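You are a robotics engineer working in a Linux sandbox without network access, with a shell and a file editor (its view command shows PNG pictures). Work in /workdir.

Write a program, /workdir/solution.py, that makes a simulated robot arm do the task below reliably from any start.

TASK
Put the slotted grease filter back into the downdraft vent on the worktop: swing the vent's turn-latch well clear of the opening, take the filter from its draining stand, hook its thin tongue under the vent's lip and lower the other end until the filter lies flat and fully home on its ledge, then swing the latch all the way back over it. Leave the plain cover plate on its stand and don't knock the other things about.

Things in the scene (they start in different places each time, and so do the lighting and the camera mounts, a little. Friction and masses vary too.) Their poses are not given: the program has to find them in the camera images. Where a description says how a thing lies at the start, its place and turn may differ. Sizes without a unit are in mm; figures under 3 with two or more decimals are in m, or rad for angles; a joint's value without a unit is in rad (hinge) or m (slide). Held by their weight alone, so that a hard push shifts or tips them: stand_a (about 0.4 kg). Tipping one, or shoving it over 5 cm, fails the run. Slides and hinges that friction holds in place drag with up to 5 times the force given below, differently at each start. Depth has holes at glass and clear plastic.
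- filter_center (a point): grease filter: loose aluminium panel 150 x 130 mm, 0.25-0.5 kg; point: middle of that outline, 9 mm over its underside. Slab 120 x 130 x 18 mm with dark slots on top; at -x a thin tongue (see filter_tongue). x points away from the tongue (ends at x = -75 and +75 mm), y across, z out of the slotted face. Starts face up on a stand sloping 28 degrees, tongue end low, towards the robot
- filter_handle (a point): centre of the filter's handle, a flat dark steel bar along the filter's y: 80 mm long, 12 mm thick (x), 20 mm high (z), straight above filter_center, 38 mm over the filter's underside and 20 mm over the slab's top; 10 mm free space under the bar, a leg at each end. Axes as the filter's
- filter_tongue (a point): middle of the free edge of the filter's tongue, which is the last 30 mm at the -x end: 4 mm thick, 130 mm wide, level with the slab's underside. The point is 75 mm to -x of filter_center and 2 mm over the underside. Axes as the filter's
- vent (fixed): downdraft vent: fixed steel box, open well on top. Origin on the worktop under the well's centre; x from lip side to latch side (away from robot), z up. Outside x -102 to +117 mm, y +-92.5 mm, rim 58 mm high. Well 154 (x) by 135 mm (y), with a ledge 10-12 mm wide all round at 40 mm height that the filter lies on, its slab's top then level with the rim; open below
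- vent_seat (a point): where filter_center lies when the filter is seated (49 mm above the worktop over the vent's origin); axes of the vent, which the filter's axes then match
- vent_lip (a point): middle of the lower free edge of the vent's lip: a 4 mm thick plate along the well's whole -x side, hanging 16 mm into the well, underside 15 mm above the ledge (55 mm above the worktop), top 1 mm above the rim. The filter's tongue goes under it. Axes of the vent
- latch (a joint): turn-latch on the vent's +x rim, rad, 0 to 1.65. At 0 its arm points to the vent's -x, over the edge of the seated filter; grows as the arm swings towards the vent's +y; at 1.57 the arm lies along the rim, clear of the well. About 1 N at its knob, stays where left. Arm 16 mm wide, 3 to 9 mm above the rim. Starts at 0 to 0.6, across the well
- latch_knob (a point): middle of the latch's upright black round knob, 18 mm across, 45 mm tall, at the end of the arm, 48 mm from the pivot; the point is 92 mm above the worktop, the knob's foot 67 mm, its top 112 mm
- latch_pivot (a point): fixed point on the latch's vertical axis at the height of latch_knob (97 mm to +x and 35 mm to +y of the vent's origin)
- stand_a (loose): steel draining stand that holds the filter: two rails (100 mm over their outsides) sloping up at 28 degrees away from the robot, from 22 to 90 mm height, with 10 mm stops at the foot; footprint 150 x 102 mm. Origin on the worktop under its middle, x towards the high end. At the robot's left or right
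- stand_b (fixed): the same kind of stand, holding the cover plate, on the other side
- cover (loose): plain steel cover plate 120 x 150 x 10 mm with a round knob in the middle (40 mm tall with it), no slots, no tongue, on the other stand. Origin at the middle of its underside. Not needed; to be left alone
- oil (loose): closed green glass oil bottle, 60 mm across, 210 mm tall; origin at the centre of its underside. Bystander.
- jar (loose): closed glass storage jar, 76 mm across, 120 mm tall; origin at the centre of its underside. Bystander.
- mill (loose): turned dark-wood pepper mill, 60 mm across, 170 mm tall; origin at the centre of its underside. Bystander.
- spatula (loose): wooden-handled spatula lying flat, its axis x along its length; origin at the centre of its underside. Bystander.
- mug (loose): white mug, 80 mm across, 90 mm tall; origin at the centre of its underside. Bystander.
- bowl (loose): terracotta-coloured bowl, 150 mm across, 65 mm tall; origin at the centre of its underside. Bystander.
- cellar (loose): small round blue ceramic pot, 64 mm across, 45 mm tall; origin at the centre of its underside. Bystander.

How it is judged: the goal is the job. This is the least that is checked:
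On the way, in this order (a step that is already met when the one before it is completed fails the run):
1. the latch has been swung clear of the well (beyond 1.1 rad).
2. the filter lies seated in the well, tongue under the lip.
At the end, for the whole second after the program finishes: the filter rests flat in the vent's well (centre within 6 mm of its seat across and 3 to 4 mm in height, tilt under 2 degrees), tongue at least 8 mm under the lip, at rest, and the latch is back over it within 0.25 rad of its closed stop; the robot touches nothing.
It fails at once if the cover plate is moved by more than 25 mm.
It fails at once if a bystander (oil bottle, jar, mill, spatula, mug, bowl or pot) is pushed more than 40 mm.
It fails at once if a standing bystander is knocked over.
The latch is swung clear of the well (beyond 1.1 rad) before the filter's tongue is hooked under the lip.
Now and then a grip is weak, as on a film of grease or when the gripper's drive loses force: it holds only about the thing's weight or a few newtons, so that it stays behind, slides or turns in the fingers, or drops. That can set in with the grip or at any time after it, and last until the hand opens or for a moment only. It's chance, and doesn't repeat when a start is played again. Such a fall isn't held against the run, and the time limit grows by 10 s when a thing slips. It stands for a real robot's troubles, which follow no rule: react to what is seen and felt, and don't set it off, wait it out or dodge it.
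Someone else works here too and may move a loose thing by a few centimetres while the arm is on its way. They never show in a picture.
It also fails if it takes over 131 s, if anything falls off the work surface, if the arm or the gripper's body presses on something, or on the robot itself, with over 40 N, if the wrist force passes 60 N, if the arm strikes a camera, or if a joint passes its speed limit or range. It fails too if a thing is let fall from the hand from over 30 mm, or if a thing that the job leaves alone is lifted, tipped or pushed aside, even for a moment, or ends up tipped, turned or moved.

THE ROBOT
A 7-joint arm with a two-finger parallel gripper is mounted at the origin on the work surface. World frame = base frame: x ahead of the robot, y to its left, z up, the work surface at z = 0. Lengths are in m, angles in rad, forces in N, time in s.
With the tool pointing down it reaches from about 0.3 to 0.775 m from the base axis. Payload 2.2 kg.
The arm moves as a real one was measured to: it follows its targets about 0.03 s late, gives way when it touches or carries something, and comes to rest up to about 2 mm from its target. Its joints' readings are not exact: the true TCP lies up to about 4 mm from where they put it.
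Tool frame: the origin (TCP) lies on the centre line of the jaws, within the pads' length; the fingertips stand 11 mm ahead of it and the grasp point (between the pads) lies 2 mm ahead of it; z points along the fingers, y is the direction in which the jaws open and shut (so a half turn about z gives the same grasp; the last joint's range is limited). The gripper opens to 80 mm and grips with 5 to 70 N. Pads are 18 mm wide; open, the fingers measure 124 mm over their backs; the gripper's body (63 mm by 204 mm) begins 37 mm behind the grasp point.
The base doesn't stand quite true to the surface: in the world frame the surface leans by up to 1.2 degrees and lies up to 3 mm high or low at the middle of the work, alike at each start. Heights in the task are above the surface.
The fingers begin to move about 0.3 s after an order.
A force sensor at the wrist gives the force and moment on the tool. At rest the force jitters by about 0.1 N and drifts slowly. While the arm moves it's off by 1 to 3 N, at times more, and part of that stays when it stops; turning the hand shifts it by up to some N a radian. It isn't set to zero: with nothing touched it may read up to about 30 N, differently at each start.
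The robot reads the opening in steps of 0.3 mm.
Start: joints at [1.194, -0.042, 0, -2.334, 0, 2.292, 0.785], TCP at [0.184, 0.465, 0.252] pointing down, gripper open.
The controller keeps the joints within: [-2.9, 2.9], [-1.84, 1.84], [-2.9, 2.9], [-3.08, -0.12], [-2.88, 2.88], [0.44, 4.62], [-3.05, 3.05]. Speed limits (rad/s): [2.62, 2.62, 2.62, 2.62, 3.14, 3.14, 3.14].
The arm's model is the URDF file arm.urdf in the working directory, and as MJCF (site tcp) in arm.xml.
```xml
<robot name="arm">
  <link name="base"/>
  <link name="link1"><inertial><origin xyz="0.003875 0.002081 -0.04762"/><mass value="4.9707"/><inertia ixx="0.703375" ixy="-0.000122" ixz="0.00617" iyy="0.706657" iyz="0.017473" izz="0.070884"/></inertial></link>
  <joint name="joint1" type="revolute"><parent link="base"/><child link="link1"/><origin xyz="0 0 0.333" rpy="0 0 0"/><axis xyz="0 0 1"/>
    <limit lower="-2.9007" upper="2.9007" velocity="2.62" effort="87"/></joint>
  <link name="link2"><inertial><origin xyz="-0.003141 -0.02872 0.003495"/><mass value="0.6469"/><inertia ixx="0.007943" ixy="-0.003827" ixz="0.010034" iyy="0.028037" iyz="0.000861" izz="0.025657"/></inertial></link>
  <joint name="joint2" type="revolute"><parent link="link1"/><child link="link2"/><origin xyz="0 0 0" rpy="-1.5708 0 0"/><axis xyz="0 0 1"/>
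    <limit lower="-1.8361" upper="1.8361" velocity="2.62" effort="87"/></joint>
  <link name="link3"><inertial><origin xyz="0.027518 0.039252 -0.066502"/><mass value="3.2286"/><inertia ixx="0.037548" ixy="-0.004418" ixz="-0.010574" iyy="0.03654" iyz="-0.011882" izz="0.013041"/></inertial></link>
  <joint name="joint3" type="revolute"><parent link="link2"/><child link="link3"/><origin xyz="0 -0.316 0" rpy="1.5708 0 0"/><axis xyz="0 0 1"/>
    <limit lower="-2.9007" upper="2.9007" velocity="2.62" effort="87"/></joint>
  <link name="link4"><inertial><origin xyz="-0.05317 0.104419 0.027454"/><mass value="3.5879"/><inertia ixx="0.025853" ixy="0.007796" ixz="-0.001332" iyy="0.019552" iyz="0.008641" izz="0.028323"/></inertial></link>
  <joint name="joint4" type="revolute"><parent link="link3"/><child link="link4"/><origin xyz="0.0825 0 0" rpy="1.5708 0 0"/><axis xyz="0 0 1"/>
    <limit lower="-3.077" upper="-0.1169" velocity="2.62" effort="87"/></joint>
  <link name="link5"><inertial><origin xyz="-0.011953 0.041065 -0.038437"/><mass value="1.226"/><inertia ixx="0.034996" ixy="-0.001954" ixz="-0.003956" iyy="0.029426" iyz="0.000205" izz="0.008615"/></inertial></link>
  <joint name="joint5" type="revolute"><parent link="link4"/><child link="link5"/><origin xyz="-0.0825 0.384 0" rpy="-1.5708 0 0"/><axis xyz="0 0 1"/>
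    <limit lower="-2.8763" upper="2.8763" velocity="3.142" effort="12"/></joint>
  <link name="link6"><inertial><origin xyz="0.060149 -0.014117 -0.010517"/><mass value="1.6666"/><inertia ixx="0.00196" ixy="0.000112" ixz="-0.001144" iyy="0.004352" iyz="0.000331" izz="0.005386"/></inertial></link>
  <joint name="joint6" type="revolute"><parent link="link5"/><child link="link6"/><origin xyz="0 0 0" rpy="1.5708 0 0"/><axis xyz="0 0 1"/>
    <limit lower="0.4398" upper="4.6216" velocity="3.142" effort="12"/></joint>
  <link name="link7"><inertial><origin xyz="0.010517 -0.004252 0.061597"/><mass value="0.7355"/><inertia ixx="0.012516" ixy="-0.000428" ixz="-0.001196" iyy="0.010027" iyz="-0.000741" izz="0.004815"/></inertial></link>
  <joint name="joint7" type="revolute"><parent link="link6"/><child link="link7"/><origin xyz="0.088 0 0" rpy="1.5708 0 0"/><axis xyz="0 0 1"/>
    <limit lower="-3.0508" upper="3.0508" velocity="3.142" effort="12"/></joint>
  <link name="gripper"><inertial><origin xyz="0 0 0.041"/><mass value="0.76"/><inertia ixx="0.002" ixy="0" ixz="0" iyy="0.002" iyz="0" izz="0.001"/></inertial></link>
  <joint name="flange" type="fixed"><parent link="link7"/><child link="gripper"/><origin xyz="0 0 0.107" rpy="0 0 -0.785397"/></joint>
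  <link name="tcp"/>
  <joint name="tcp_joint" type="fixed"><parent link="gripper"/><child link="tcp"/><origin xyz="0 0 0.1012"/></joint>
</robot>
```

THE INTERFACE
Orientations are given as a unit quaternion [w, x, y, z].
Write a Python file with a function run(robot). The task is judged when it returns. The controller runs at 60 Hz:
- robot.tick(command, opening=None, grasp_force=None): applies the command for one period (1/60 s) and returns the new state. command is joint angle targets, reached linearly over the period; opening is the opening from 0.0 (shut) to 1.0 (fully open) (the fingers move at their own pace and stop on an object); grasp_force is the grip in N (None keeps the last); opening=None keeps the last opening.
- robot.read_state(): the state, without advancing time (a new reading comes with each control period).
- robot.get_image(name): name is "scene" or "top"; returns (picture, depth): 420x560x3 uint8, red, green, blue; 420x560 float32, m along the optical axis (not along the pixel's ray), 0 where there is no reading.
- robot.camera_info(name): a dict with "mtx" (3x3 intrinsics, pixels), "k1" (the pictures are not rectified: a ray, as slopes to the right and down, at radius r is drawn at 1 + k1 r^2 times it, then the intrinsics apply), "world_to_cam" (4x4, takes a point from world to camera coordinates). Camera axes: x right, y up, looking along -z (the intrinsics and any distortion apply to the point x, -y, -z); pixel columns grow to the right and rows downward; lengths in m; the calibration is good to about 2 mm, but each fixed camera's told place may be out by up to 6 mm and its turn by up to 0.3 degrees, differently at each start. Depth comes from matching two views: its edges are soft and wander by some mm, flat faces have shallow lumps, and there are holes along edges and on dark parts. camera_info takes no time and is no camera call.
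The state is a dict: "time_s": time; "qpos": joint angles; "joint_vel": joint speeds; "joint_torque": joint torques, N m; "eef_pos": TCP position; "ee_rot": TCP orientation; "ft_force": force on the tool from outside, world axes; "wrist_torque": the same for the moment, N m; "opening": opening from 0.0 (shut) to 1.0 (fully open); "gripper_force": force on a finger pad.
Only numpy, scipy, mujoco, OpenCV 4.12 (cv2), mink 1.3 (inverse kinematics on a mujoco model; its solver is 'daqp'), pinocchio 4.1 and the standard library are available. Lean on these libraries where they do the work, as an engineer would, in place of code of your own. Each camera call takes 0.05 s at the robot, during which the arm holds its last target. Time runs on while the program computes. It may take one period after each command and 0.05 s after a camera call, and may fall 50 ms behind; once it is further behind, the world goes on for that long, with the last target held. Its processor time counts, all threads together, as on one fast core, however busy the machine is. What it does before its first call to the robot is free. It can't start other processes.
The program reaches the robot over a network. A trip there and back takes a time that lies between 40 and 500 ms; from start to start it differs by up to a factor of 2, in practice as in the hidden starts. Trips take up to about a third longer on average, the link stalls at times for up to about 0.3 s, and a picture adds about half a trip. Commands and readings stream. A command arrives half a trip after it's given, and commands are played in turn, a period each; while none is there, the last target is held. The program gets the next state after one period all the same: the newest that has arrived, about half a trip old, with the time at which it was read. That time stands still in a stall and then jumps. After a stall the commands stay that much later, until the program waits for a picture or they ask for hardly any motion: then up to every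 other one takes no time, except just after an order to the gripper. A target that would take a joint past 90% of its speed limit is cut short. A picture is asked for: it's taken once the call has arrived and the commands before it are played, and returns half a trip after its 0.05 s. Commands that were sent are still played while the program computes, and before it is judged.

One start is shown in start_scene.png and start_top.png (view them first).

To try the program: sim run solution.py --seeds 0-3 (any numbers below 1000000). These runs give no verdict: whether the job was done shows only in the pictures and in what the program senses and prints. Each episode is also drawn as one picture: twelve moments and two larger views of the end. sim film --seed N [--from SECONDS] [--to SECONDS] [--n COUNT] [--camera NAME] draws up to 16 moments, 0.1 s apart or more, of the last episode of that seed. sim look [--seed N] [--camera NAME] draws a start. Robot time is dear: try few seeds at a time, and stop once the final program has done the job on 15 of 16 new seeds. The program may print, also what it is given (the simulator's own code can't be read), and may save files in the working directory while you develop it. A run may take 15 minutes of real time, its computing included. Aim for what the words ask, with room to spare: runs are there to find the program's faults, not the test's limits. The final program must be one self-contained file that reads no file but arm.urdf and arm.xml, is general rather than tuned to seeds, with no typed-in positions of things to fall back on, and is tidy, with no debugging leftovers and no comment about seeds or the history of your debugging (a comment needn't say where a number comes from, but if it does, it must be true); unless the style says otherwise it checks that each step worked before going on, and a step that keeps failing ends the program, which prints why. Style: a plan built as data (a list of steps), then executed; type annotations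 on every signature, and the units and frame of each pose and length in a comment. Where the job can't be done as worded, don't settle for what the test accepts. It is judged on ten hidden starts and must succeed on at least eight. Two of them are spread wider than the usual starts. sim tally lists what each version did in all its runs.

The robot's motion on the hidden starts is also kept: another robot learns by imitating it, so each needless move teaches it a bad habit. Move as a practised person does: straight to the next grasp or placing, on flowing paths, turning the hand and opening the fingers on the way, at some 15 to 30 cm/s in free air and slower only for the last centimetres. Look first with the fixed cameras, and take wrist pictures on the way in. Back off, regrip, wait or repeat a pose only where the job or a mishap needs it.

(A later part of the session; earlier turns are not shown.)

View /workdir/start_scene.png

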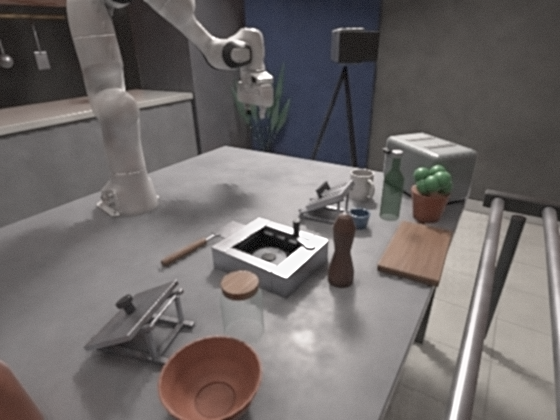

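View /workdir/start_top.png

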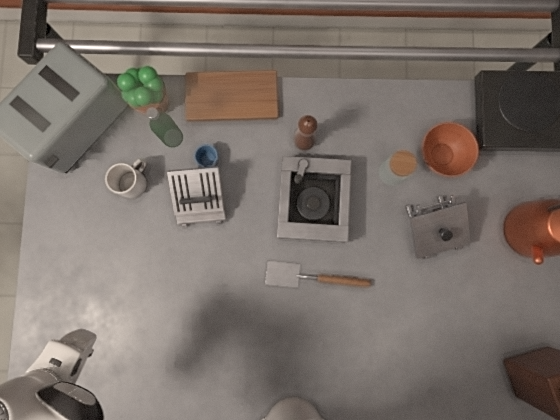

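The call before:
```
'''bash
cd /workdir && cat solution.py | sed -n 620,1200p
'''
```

```text

    def crowding(self, path: Array, body: Array) -> Array:
        """For each hand pose (coords, bench frame): 0 if `body` (m, hand frame) is well clear, 1 if it hits."""
        frames = from_coords(path)
        points = body @ frames[:, :3, :3].transpose(0, 2, 1) + frames[:, None, :3, 3]
        cells = np.clip((points[..., :2] - MAP_LOW) / CELL, 0, np.array(MAP_SIZE) - 1).astype(int)
        return (self.floors[:, cells[..., 0], cells[..., 1]] > points[..., 2]).any(2).mean(0)

    def route(self, start: Array, goal: Array, body: Array) -> Leg:
        """A short, low and clear leg between hand poses (coords, bench frame), bent up or towards the base."""
        inward = -(start[:2] + goal[:2]) / norm(start[:2] + goal[:2])

        def cost(leg: Leg) -> float:
            path = leg.path(start, 32)
            length = norm(np.diff(path[:, :3], axis=0), axis=1).sum()       # m
            cramped = max(0.36 - norm(path[:, :2], axis=1).min(), 0)        # m too near the base
            return length + 1.2 * leg.bend[2] + 20 * cramped + 0.4 * (self.crowding(path, body) ** 4).sum()

        return min((Leg(goal, FAST, (*bow * inward, lift)) for bow in (-0.04, 0, 0.03, 0.06, 0.1, 0.15, 0.2)
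                    for lift in (0, 0.02, 0.04, 0.07, 0.1, 0.14, 0.19)), key=cost)


def disc(radius: float) -> Array:
    """A disc of `radius` (m) in cells of the height map."""
    size = 2 * round(radius / CELL) + 1
    return cv2.getStructuringElement(cv2.MORPH_ELLIPSE, (size, size))


# ---------------------------------------------------------------- the arm

RATE = 60                   # control periods a second
FULL_OPENING = 0.08         # m
FINGER_DELAY = 0.3          # s from an order to the fingers' moving
JOINT_SPEEDS = np.array([1.1, 1.1, 1.1, 1.2, 1.5, 1.5, 1.7])    # rad/s
BLEND = 0.45                # s over which starts, stops and corners are rounded
SENSOR_Z = 0.21             # m, hand frame: the point that the wrist's moment is taken about
OVERLOAD = 25.0             # N at the wrist that halts any move
TCP_IN_HAND = np.array([[0, 1, 0, 0], [1, 0, 0, 0], [0, 0, -1, 0.002], [0, 0, 0, 1]], float)    # hand frame
# How much each joint minds leaving the plain posture: the elbow and the forearm stay unrolled.
PLAINNESS = np.array([0, 0, 2.0, 0, 0.7, 0, 0])
Order = tuple[float, float]     # gap between the fingers (m) and grip (N)


class Arm:
    """Streams hand paths (bench frame) to the robot and keeps its latest readings."""

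    def __init__(self, robot: Any) -> None:
        model = mujoco.MjModel.from_xml_path("arm.xml")
        self.solver = mink.Configuration(model)
        self.reach = mink.FrameTask("tcp", "site", position_cost=3.0, orientation_cost=0.5)
        self.posture = mink.PostureTask(model, cost=0.0)
        self.limits = [mink.ConfigurationLimit(model, min_distance_from_limits=0.06)]
        self.robot = robot
        self.state = robot.read_state()
        self.bench = np.eye(4)                                              # pose in the world frame
        self.sent = deque([self.state["qpos"]], maxlen=2 * RATE)            # joint targets (rad), newest first
        self.lags = deque([RATE // 2], maxlen=15)                           # periods from command to reading
        self.forces = deque([self.state["ft_force"]], maxlen=6)             # N, world frame
        self.unloaded = self.state["ft_force"]                              # N, world frame
        self.order: Order = (FULL_OPENING, 20.0)
        self.at_halt = self.state                   # the reading that last halted a move
        self.last_pinch: Array | None = None        # hand's pose (bench frame) when the pads last pressed

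    def hand_at(self, joints: Array) -> Array:
        """Pose (bench frame) of the hand at joint angles (rad)."""
        self.solver.update(joints)
        tcp = self.solver.get_transform_frame_to_world("tcp", "site").as_matrix()
        return inv(self.bench) @ tcp @ inv(TCP_IN_HAND)

    def target(self) -> Array:
        """Pose (bench frame) that the hand was last sent to."""
        return self.hand_at(self.sent[0])

    def hand(self) -> Array:
        """Pose (bench frame) of the hand by the latest reading."""
        return self.hand_at(self.state["qpos"])

    def skeleton(self) -> Array:
        """Points (m, bench frame) along the links and the hand's body."""
        body = apply(self.target(), grid([-0.05, 0.0, 0.05], [0.0], [0.02, 0.07]))
        joints = apply(inv(self.bench), self.solver.data.xpos)
        return np.r_[np.linspace(joints[:-1], joints[1:], 6).reshape(-1, 3), body]

    def width(self) -> float:
        """The gap between the fingers (m)."""
        return self.state["opening"] * FULL_OPENING

    def force(self) -> Array:
        """The wrist force (N, world frame) over the last 0.1 s, with the sensor's offset still in it."""
        return np.mean(self.forces, 0)

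    def pushed(self, limit: float) -> Callable[[], bool]:
        """A test of whether the wrist force has changed by over `limit` (N) from what it is now."""
        before = self.force()
        return lambda: bool(norm(self.force() - before) > limit)

    def refresh(self) -> None:
        """Take up the readings again after waiting for a picture."""
        self.state = self.robot.read_state()
        self.forces.clear()
        self.forces.append(self.state["ft_force"])

    def tick(self, joints: Array) -> None:
        """One control period towards joint angles (rad)."""
        self.sent.appendleft(joints)
        self.state = self.robot.tick(joints, self.order[0] / FULL_OPENING, self.order[1])
        self.forces.append(self.state["ft_force"])
        if norm(self.state["joint_vel"]) > 0.2:
            self.lags.append(int(norm(np.array(self.sent) - self.state["qpos"], axis=1).argmin()))
        if self.state["gripper_force"] > 1.0 and self.width() > 0.006:
            self.last_pinch = self.hand()

    def hold(self, seconds: float) -> None:
        """Keep still."""
        for _ in range(round(seconds * RATE)):
            self.tick(self.sent[0])

    def solve(self, frame: Array, seed: Array, posture: Array, weights: Array, rounds: int) -> tuple[Array, float]:
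        """Joint angles (rad) near `seed` for a hand pose (bench frame), drawn to `posture`; and the pose error."""
        self.solver.update(seed)
        self.reach.set_target(mink.SE3.from_matrix(self.bench @ frame @ TCP_IN_HAND))
        self.posture.set_target(posture)
        self.posture.set_cost(weights)
        for _ in range(rounds):
            step = mink.solve_ik(self.solver, [self.reach, self.posture], 1.0, "daqp", damping=1e-4, limits=self.limits)
            self.solver.integrate_inplace(step / max(1.0, norm(step) / 0.4), 1.0)
            if norm(step) < 2e-3:
                break
        return self.solver.q, float(norm(self.reach.compute_error(self.solver)))

    def plain_joints(self, frame: Array, seed: Array | None = None) -> tuple[Array, float]:
        """The plainest joint angles (rad) for a hand pose (bench frame), and the pose error left."""
        if seed is None:
            bearing = np.arctan2(frame[1, 3], frame[0, 3])
            yaw = (to_coords(frame)[3] - bearing + 1.25 * np.pi) % (2 * np.pi) - 1.25 * np.pi
            seed = np.array([bearing, 0.3, 0, -2.1, 0, 2.5, np.clip(-np.pi / 4 - yaw, -2.9, 2.9)])
        return self.solve(frame, seed, np.zeros(7), 0.006 * PLAINNESS, 30)

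    def plan(self, legs: Sequence[Leg]) -> Array:
        """Joint angles (rad) for each control period along `legs`, smoothed into one flowing move."""
        here = to_coords(self.target())
        joints, times = [self.sent[0]], [0.0]
        for leg in legs:
            distance = norm((leg.goal - here)[:3]) + norm(leg.bend)
            first = joints[-1]
            last, error = self.plain_joints(from_coords(leg.goal), first if distance < 0.07 else None)
            if error > 0.03:
                raise Failure("the way leads out of the arm's reach")
            count = int(distance / 0.015) + 1
            turn = (last - first) @ (1, 0, 1, 0, -1, 0, -1)     # rad: about the yaw that the joints make
            here[3] += 2 * np.pi * round((leg.goal[3] - here[3] - turn) / (2 * np.pi))
            path = leg.path(here, count)
            for index in range(1, count + 1):
                # Leaning on the even blend of the end postures carries the wrist calmly past its singularity.
                blend = first + (last - first) * index / count
                joints.append(last if index == count else self.solve(
                    from_coords(path[index]), joints[-1] + (last - first) / count, blend, np.full(7, 0.06), 3)[0])
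                turning = (abs(joints[-1] - joints[-2]) / JOINT_SPEEDS).max()
                times.append(times[-1] + max(norm((path[index] - path[index - 1])[:3]) / leg.speed, turning, 1e-4))
            here = leg.goal.copy()
        window = np.hanning(round(BLEND * RATE) + 2)[1:-1]
        clock = np.arange(1 - len(window), times[-1] * RATE + len(window)) / RATE
        return np.stack([np.convolve(np.interp(clock, times, column), window / window.sum(), "valid")
                         for column in np.transpose(joints)], 1)

    def move(self, legs: Sequence[Leg], stop: Callable[[], bool] = lambda: False,
             on_arrival: Order | None = None) -> bool:
        """Flow through `legs`; returns False if `stop` or a hard push called a halt on the way.

        The order `on_arrival` is timed so that the fingers move as the hand arrives.
        """
        path = self.plan(legs)
        limit = max(OVERLOAD, norm(self.force() - self.unloaded) + 10)      # N; it may always back off
        for index, joints in enumerate(path):
            if on_arrival and len(path) - index <= FINGER_DELAY * RATE:
                self.order = on_arrival
            self.tick(joints)
            if stop() or norm(self.force() - self.unloaded) > limit:
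                self.at_halt = self.state
                for place in index + np.cumsum(np.linspace(1, 0, 11)[1:]):
                    self.tick(np.array([np.interp(place, range(len(path)), column) for column in path.T]))
                self.hold(np.median(self.lags) / RATE)      # until the readings show where it stopped
                return False
        return True

    def await_grip(self, width: float) -> bool:
        """Wait for the closing fingers; returns whether they press on something `width` (m) thick."""
        for _ in range(2 * RATE):
            self.tick(self.sent[0])
            if abs(self.width() - width) < 0.001 and self.state["gripper_force"] > 1.0:
                return True
            if self.width() < width / 2:
                break
        return False

    def let_go(self, width: float) -> None:
        """Open the fingers to `width` (m), giving them time to come off."""
        self.order = (width, self.order[1])
        self.hold(FINGER_DELAY + 0.03)


# ---------------------------------------------------------------- the job

LATCH_OPEN, LATCH_SHUT = 1.65, -0.15        # rad; shut is aimed past the stop, as the arm gives way
LATCH_CLEAR, LATCH_HOME = 1.25, 0.18        # rad; what the checks ask for
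KNOB_GRASP_Z, KNOB_HOVER_Z = 0.1, 0.148     # m, vent frame
HANDLE_HOVER = 0.06                         # m along the filter's z, from the grasp to where it is looked at
KNOB_GAP, HANDLE_GAP = 0.044, 0.052         # m between the fingers on the way in
KNOB_GRIP, HANDLE_GRIP = 6.0, 60.0          # N
UPHILL = 0.004                              # m along the filter's x: grasp so as not to push on the stand's stops
# The tongue tip's way in: x and z (m, vent frame), the filter's slope (degrees), speed (m/s).
OVER_WELL = ((-0.044, 0.088, 18, FAST), (-0.048, 0.072, 18, NEAR))
HOOK_AND_LOWER = ((-0.050, 0.062, 18, 0.04),
                  (-0.052, 0.053, 18, 0.018),       # the tongue enters between the side walls
                  (-0.056, 0.0435, 17, 0.035),
                  (-0.0750, 0.0425, 13, 0.035),     # and slides under the lip
                  (-0.0750, 0.0410, 4, 0.04),
                  (-0.0745, 0.0375, 0, 0.025))      # pressed lightly on the ledge
NUDGE = 0.0025                              # m to aim away from a side of the rim that the tongue has met


@dataclass
class Job:
    """What the robot knows; poses are in the bench frame unless said otherwise."""
    robot: Any
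    arm: Arm
    obstacles: Obstacles = field(default_factory=Obstacles)
    cameras: dict[str, Array] = field(default_factory=dict)
    vent: Array = field(default_factory=lambda: np.eye(4))
    latch: float = 0.0                      # rad
    filter: Array | None = None             # where it lies; None when that is not known
    grip: Array = field(default_factory=lambda: np.eye(4))      # the filter's pose in the hand frame, as grasped
    held: Array = field(default_factory=lambda: np.eye(4))      # and as last seen, from the hand's target
    jolted: bool = False                    # whether the held filter has met something since
    overreach: float = 0.0                  # m along the vent's x: how far the hand is seen beyond its reading
    nudge: float = 0.0                      # m along the vent's y, added to the aim
    way_out: list[Leg] = field(default_factory=list)            # how the next move must begin

    def look(self, name: str) -> View:
        """A picture from the camera `name`."""
        view = View(*self.robot.get_image(name), self.robot.camera_info(name), self.cameras[name])
        self.arm.refresh()
        return view

    def travel(self, legs: Sequence[Leg], body: Array = HAND_POINTS) -> list[Leg]:
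        """The way out of the present spot, a clear route for `body` (m, hand frame), then `legs`."""
        way, self.way_out = self.way_out, []
        start = way[-1].goal if way else to_coords(self.arm.target())
        return [*way, self.obstacles.route(start, legs[0].goal, body), *legs[1:]]

    def release(self, gap: float) -> None:
        """Open the fingers to `gap` (m); the next move first draws them straight back."""
        self.arm.let_go(gap)
        self.way_out = [Leg(to_coords(self.arm.target() @ pose((0, 0, 0.048))), LEAVE)]

    def tongue_leg(self, x: float, z: float, slope: float, speed: float, y: float = 0.0) -> Leg:
        """The leg that puts the tongue's tip at x, y, z (m, vent frame) with the filter at `slope` (degrees)."""
        frame = self.vent @ pose((x, y, z), (0, -np.radians(slope), 0)) @ pose(-TONGUE_TIP)
        return Leg(to_coords(frame @ inv(self.held)), speed)

    def dropped(self) -> bool:
        """Whether the fingers have closed on nothing."""
        return self.arm.width() < 0.6 * HANDLE_WIDTH


def survey(job: Job) -> None:
    """Find the surface, the vent, the latch, the filter and the things in the way."""
    job.cameras = {name: inv(job.robot.camera_info(name)["world_to_cam"]) for name in ("top", "scene")}
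    views = {name: job.look(name) for name in job.cameras}
    job.arm.bench, job.vent = calibrate(views)
    job.cameras = {name: view.camera for name, view in views.items()}
    latch, fit = find_latch(list(views.values()), job.vent), find_filter(views["top"])
    if latch is None or fit is None:
        raise Failure(f"the {'filter' if fit is None else 'latch'} is not to be seen")
    job.latch, job.filter = latch, fit.frame
    job.obstacles.update(views["top"], job.arm.skeleton(), job.filter)


def latch_arc(job: Job, goal: float) -> Array:
    """Hand poses (coords, bench frame) that take the knob to the angle `goal` (rad).

    As far as the neighbours allow, the jaws face along the knob's path and turn with it, so that
    the round knob does not roll out of the pads.
    """
    angles = np.linspace(job.latch, goal, 16)
    tangent = np.pi / 2 - angles        # rad, vent frame
    places = apply(job.vent, np.c_[knob_at(angles) - (job.overreach, 0), np.full(len(angles), KNOB_GRASP_Z)])
    vent_yaw, hand_yaw = to_coords(job.vent)[3], to_coords(job.arm.target())[3]
    bearing = np.arctan2(places[:, 1], places[:, 0])
    arcs = []
    for follow in (1.0, 0.75, 0.5, 0.25, 0.0):
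        for offset in np.radians(np.arange(-135, 31, 15)):
            yaws = tangent.mean() + follow * (tangent - tangent.mean()) + offset
            arc = np.c_[places, vent_yaw + yaws, np.zeros((len(angles), 2))]
            cost = (12 * job.obstacles.crowding(arc, BODY_POINTS).max() ** 4 + 0.8 * (1 - follow)
                    + 0.7 * np.mean(np.sin(yaws - tangent) ** 2) + 0.1 * abs(arc[0, 3] - hand_yaw))
            if abs(arc[:, 3] - bearing + np.pi / 4).max() < 2.85:       # the last joint's range
                arcs.append((cost, arc))
    return min(arcs, key=lambda option: option[0])[1]


def swing_latch(job: Job, goal: float) -> None:
    """Take the knob, swing it to `goal` (rad) and let go."""
    arm, arc = job.arm, latch_arc(job, goal)
    hover = arc[0] + (0, 0, KNOB_HOVER_Z - KNOB_GRASP_Z, 0, 0, 0)
    arm.order, arm.last_pinch = (KNOB_GAP, KNOB_GRIP), None
    done = arm.move(job.travel([Leg(hover, FAST), Leg(arc[0], NEAR)]), on_arrival=(0.0, KNOB_GRIP))
    if done:
        arm.hold(0.25)
        done = arm.move([Leg(coords, 0.08) for coords in arc[1:]], stop=lambda: arm.width() < 0.6 * KNOB_WIDTH)
    job.release(KNOB_GAP)
    if not done:
        arm.move(job.travel([Leg(hover + (0, 0, 0.03, 0, 0, 0), FAST)]))
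        sense_latch(job, [job.look("scene"), job.look("top")])
        raise Failure("the hand lost the knob or met something")
    job.obstacles.move_knob(job.vent, job.latch, goal)


def sense_latch(job: Job, views: Sequence[View]) -> None:
    """Update the latch's angle from pictures or, if it is hidden, from where the fingers last held the knob."""
    angle = find_latch(views, job.vent)
    if angle is not None:
        job.latch = angle
    elif job.arm.last_pinch is not None:
        spoke = (inv(job.vent) @ job.arm.last_pinch)[:2, 3] - PIVOT     # m, vent frame
        if abs(norm(spoke) - LATCH_ARM) < 0.015:
            job.latch = float(np.arctan2(spoke[1], -spoke[0]))


def open_latch(job: Job) -> None:
    """Swing the latch along the rim; besides the feel of the knob, the next picture checks it."""
    swing_latch(job, LATCH_OPEN)


def search_filter(job: Job) -> None:
    """Find a filter that has got away, moving the arm out of the top camera's sight if need be."""
    top = job.look("top")
    fit = find_filter(top)
    if fit is None or fit.support < 35:
        x, y = job.arm.target()[:2, 3]
        bearing = np.arctan2(y, x) + (0.75 if y > -0.15 else -0.5)      # rad, round the base
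        aside = np.array([0.42 * np.cos(bearing), 0.42 * np.sin(bearing), 0.28, bearing / 2, 0, 0])
        job.arm.move(job.travel([Leg(aside, FAST)]))
        top = job.look("top")
        fit = find_filter(top)
    if fit is None:
        raise Failure("the filter is not to be seen lying face up")
    job.filter = fit.frame
    job.obstacles.update(top, job.arm.skeleton(), job.filter)


def choose_grasp(job: Job, seed: Array | None = None) -> Array:
    """The hand's pose at the handle (filter frame), rolled about the jaws' axis if wrist or neighbours need it.

    `seed` is the joint angles (rad) to come from, once the hand is over the filter.
    """
    def cost(roll: float) -> float:
        above, hand = (job.filter @ pose((0, 0, HANDLE_Z + height), (roll, 0, 0)) for height in (HANDLE_HOVER, 0))
        first = job.arm.plain_joints(above, seed)[0]
        last, error = job.arm.plain_joints(hand, first)
        travel = norm(last - first) + (0 if seed is None else norm(first - seed))       # rad
        crowding = job.obstacles.crowding(to_coords(hand)[None], BODY_POINTS)[0]
        return (norm(PLAINNESS * first) ** 2 + norm(PLAINNESS * last) ** 2 + 4 * travel ** 2
                + (5 * roll) ** 2 + (50 * error) ** 2 + 16 * crowding ** 4)

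    rough = min(np.radians(np.arange(-24, 25, 6)), key=cost)
    return pose((0, 0, HANDLE_Z), (min(rough + np.radians([-3, -1.5, 0, 1.5, 3]), key=cost), 0, 0))


def reach_filter(job: Job) -> None:
    """Go to just above the handle and look again: is the filter still there, and the latch clear?"""
    arm = job.arm
    arm.order = (HANDLE_GAP, HANDLE_GRIP)
    just_found = job.filter is None
    if just_found:
        search_filter(job)
    above = job.filter @ pose((0, 0, HANDLE_HOVER)) @ choose_grasp(job)
    if not arm.move(job.travel([Leg(to_coords(above), FAST)])):
        job.release(HANDLE_GAP)
        raise Failure("the hand met something on its way")
    if just_found and job.latch > LATCH_CLEAR:
        return
    top = job.look("top")
    job.filter = track_filter(top, job.filter)
    job.obstacles.update(top, arm.skeleton(), job.filter)
    if job.latch < LATCH_CLEAR:     # the angle last seen, from before the swing
        sense_latch(job, [top])
    if job.latch < LATCH_CLEAR:
        raise Failure(f"the latch is only at {job.latch:.2f} rad", "open the latch")
    if job.filter is None:
        raise Failure("the filter is no longer where it was")


def way_out_of_well(job: Job) -> list[Leg]:
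    """Legs that unhook the held filter, if its tongue is in the well, and raise it over the rim."""
    frame = inv(job.vent) @ job.arm.target() @ job.held      # filter in the vent frame
    x, y, z = apply(frame, TONGUE_TIP)
    if not (-WELL_X - 0.005 < x < -0.03 and abs(y) < 0.012 and z < RIM_Z - 0.003):
        return []
    legs = [job.tongue_leg(x, z, 14, 0.05, y)] if to_coords(frame)[4] > -np.radians(14) else []
    return legs + [job.tongue_leg(max(x, -0.053), z + 0.001, 18, 0.05, y), job.tongue_leg(-0.048, 0.072, 18, NEAR, y)]


def grasp_filter(job: Job) -> None:
    """Close the fingers on the handle."""
    arm, hold = job.arm, choose_grasp(job, job.arm.sent[0])
    grasp, above = (job.filter @ pose((UPHILL, 0, height)) @ hold for height in (0, 0.04))
    if job.obstacles.crowding(to_coords(grasp)[None], BODY_POINTS)[0] == 1:
        raise Failure("there is no room for the hand at the handle", "reach for the filter")
    legs = [Leg(to_coords(above), LEAVE), Leg(to_coords(grasp), NEAR)]
    arrived = arm.move(legs, stop=arm.pushed(10.0), on_arrival=(0.0, HANDLE_GRIP))
    if not arrived or not arm.await_grip(HANDLE_WIDTH):
        job.release(HANDLE_GAP)
        job.filter = None
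        raise Failure("the fingers did not close on the handle", "reach for the filter")
    job.grip = job.held = inv(hold)
    job.jolted = False
    job.way_out = way_out_of_well(job) or [Leg(to_coords(pose((0, 0, 0.035)) @ grasp), 0.13)]


def check_still_held(job: Job) -> None:
    """If the filter has left the fingers, prepare to fetch it again."""
    if not job.dropped():
        return
    pinch, hand = job.arm.last_pinch, job.arm.target()
    stayed_behind = pinch is not None and norm((pinch @ job.grip - job.filter)[:3, 3]) < 0.035
    if job.jolted or not stayed_behind:
        job.filter = None
        rise = 0.15 - hand[2, 3]        # m
        job.way_out = [Leg(to_coords(pose((0, 0, rise)) @ hand), LEAVE)] if rise > 0.01 else []
    raise Failure("the filter slipped from the fingers", "reach for the filter")


def carry_filter(job: Job) -> None:
    """Lift the filter and bring its tongue just over the well."""
    arm = job.arm
    legs = [job.tongue_leg(*row) for row in OVER_WELL]
    arrived = arm.move(job.travel(legs, np.r_[HAND_POINTS, apply(job.held, FILTER_POINTS)]), stop=job.dropped)
    check_still_held(job)
    if not arrived:
        job.way_out = [Leg(to_coords(pose((0, 0, 0.04)) @ arm.target()), NEAR)]
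        job.jolted = True
        raise Failure("the filter met something on its way")


def side_of_contact(job: Job, free: dict[str, Any], pressed: dict[str, Any]) -> float:
    """Where the filter is held up, from readings before and in contact: -1 at its -y edge to +1 at its +y edge."""
    axes = (job.arm.bench @ job.vent)[:3, :3]
    force, moment = ((pressed[key] - free[key]) @ axes for key in ("ft_force", "wrist_torque"))     # vent frame
    hand = inv(job.vent) @ job.arm.hand_at(pressed["qpos"])
    lever = apply(hand, (0, 0, SENSOR_Z)) - apply(hand @ job.held, TONGUE_TIP)      # m, vent frame
    roll_moment = (moment + np.cross(lever, force))[0]                              # N m
    return float(np.clip(roll_moment / (SLAB_Y * norm(force)), -1, 1))


def hook_filter(job: Job) -> None:
    """Line the filter up by sight, hook its tongue under the lip, lower it and let go once it lies flush."""
    arm = job.arm
    scene, top = job.look("scene"), job.look("top")
    check_still_held(job)
    fit = find_held_filter(top, scene, arm.hand(), job.grip, job.jolted)
    job.held = inv(arm.target()) @ fit.frame
    job.overreach = (inv(job.vent) @ (fit.frame - arm.hand() @ job.grip))[0, 3]
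    job.obstacles.update(top, np.r_[arm.skeleton(), apply(fit.frame, FILTER_POINTS / 2)], None)
    free, pushed = arm.state, arm.pushed(11.0)
    down = arm.move([job.tongue_leg(*row, job.nudge) for row in HOOK_AND_LOWER], stop=lambda: pushed() or job.dropped())
    flush = lies_flush(job.look("scene"), job.vent)
    tip_z = apply(inv(job.vent) @ arm.target() @ job.held, TONGUE_TIP)[2]       # m, vent frame
    if flush or (flush is None and tip_z < LEDGE_Z and not job.dropped()):
        job.release(KNOB_GAP)
        return
    job.jolted = True
    check_still_held(job)
    if not down:
        job.nudge -= NUDGE * side_of_contact(job, free, arm.at_halt)
    arm.move(way_out_of_well(job) or [job.tongue_leg(*OVER_WELL[1])], stop=job.dropped)
    raise Failure("the filter did not go home")


def close_latch(job: Job) -> None:
    """Swing the latch back to its stop."""
    swing_latch(job, LATCH_SHUT)


def withdraw(job: Job) -> None:
    """Lift the hand clear and check the latch and the filter."""
    job.way_out = []
    job.arm.move([Leg(to_coords(pose((0, 0, 0.08)) @ job.arm.target()), LEAVE)])
    scene = job.look("scene")
    sense_latch(job, [scene])
    flush = lies_flush(scene, job.vent)
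    if flush is False:
        job.filter = None
        raise Failure("the filter does not lie flush", "open the latch")
    if job.latch > LATCH_HOME:
        raise Failure(f"the latch is still at {job.latch:.2f} rad", "close the latch")


@dataclass(frozen=True)
class Step:
    """One step of the plan; its action raises Failure if its check shows that it did not work."""
    name: str
    action: Callable[[Job], None]
    tries: int = 3


PLAN = [Step("survey the worktop", survey),
        Step("open the latch", open_latch),
        Step("reach for the filter", reach_filter, tries=4),
        Step("grasp the filter", grasp_filter),
        Step("carry the filter", carry_filter, tries=4),
        Step("hook and lower the filter", hook_filter, tries=6),
        Step("close the latch", close_latch),
        Step("withdraw", withdraw)]


def run(robot: Any) -> None:
    """Execute the plan, going back to an earlier step where a check fails."""
    job = Job(robot, Arm(robot))
    names = [step.name for step in PLAN]
    failures = dict.fromkeys(names, 0)
    index = 0
    while index < len(PLAN):
        step = PLAN[index]
        try:
            step.action(job)
            index += 1
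        except Failure as failure:
            failures[step.name] += 1
            print(f"{job.arm.state['time_s']:.1f} s, {step.name}: {failure}")
            if failures[step.name] >= step.tries:
                print(f"Giving up: '{step.name}' failed {step.tries} times; the last time, {failure}.")
                return
            index = names.index(failure.resume or step.name)
    print(f"Done: the filter is seated and the latch is at {job.latch:.2f} rad.")
```

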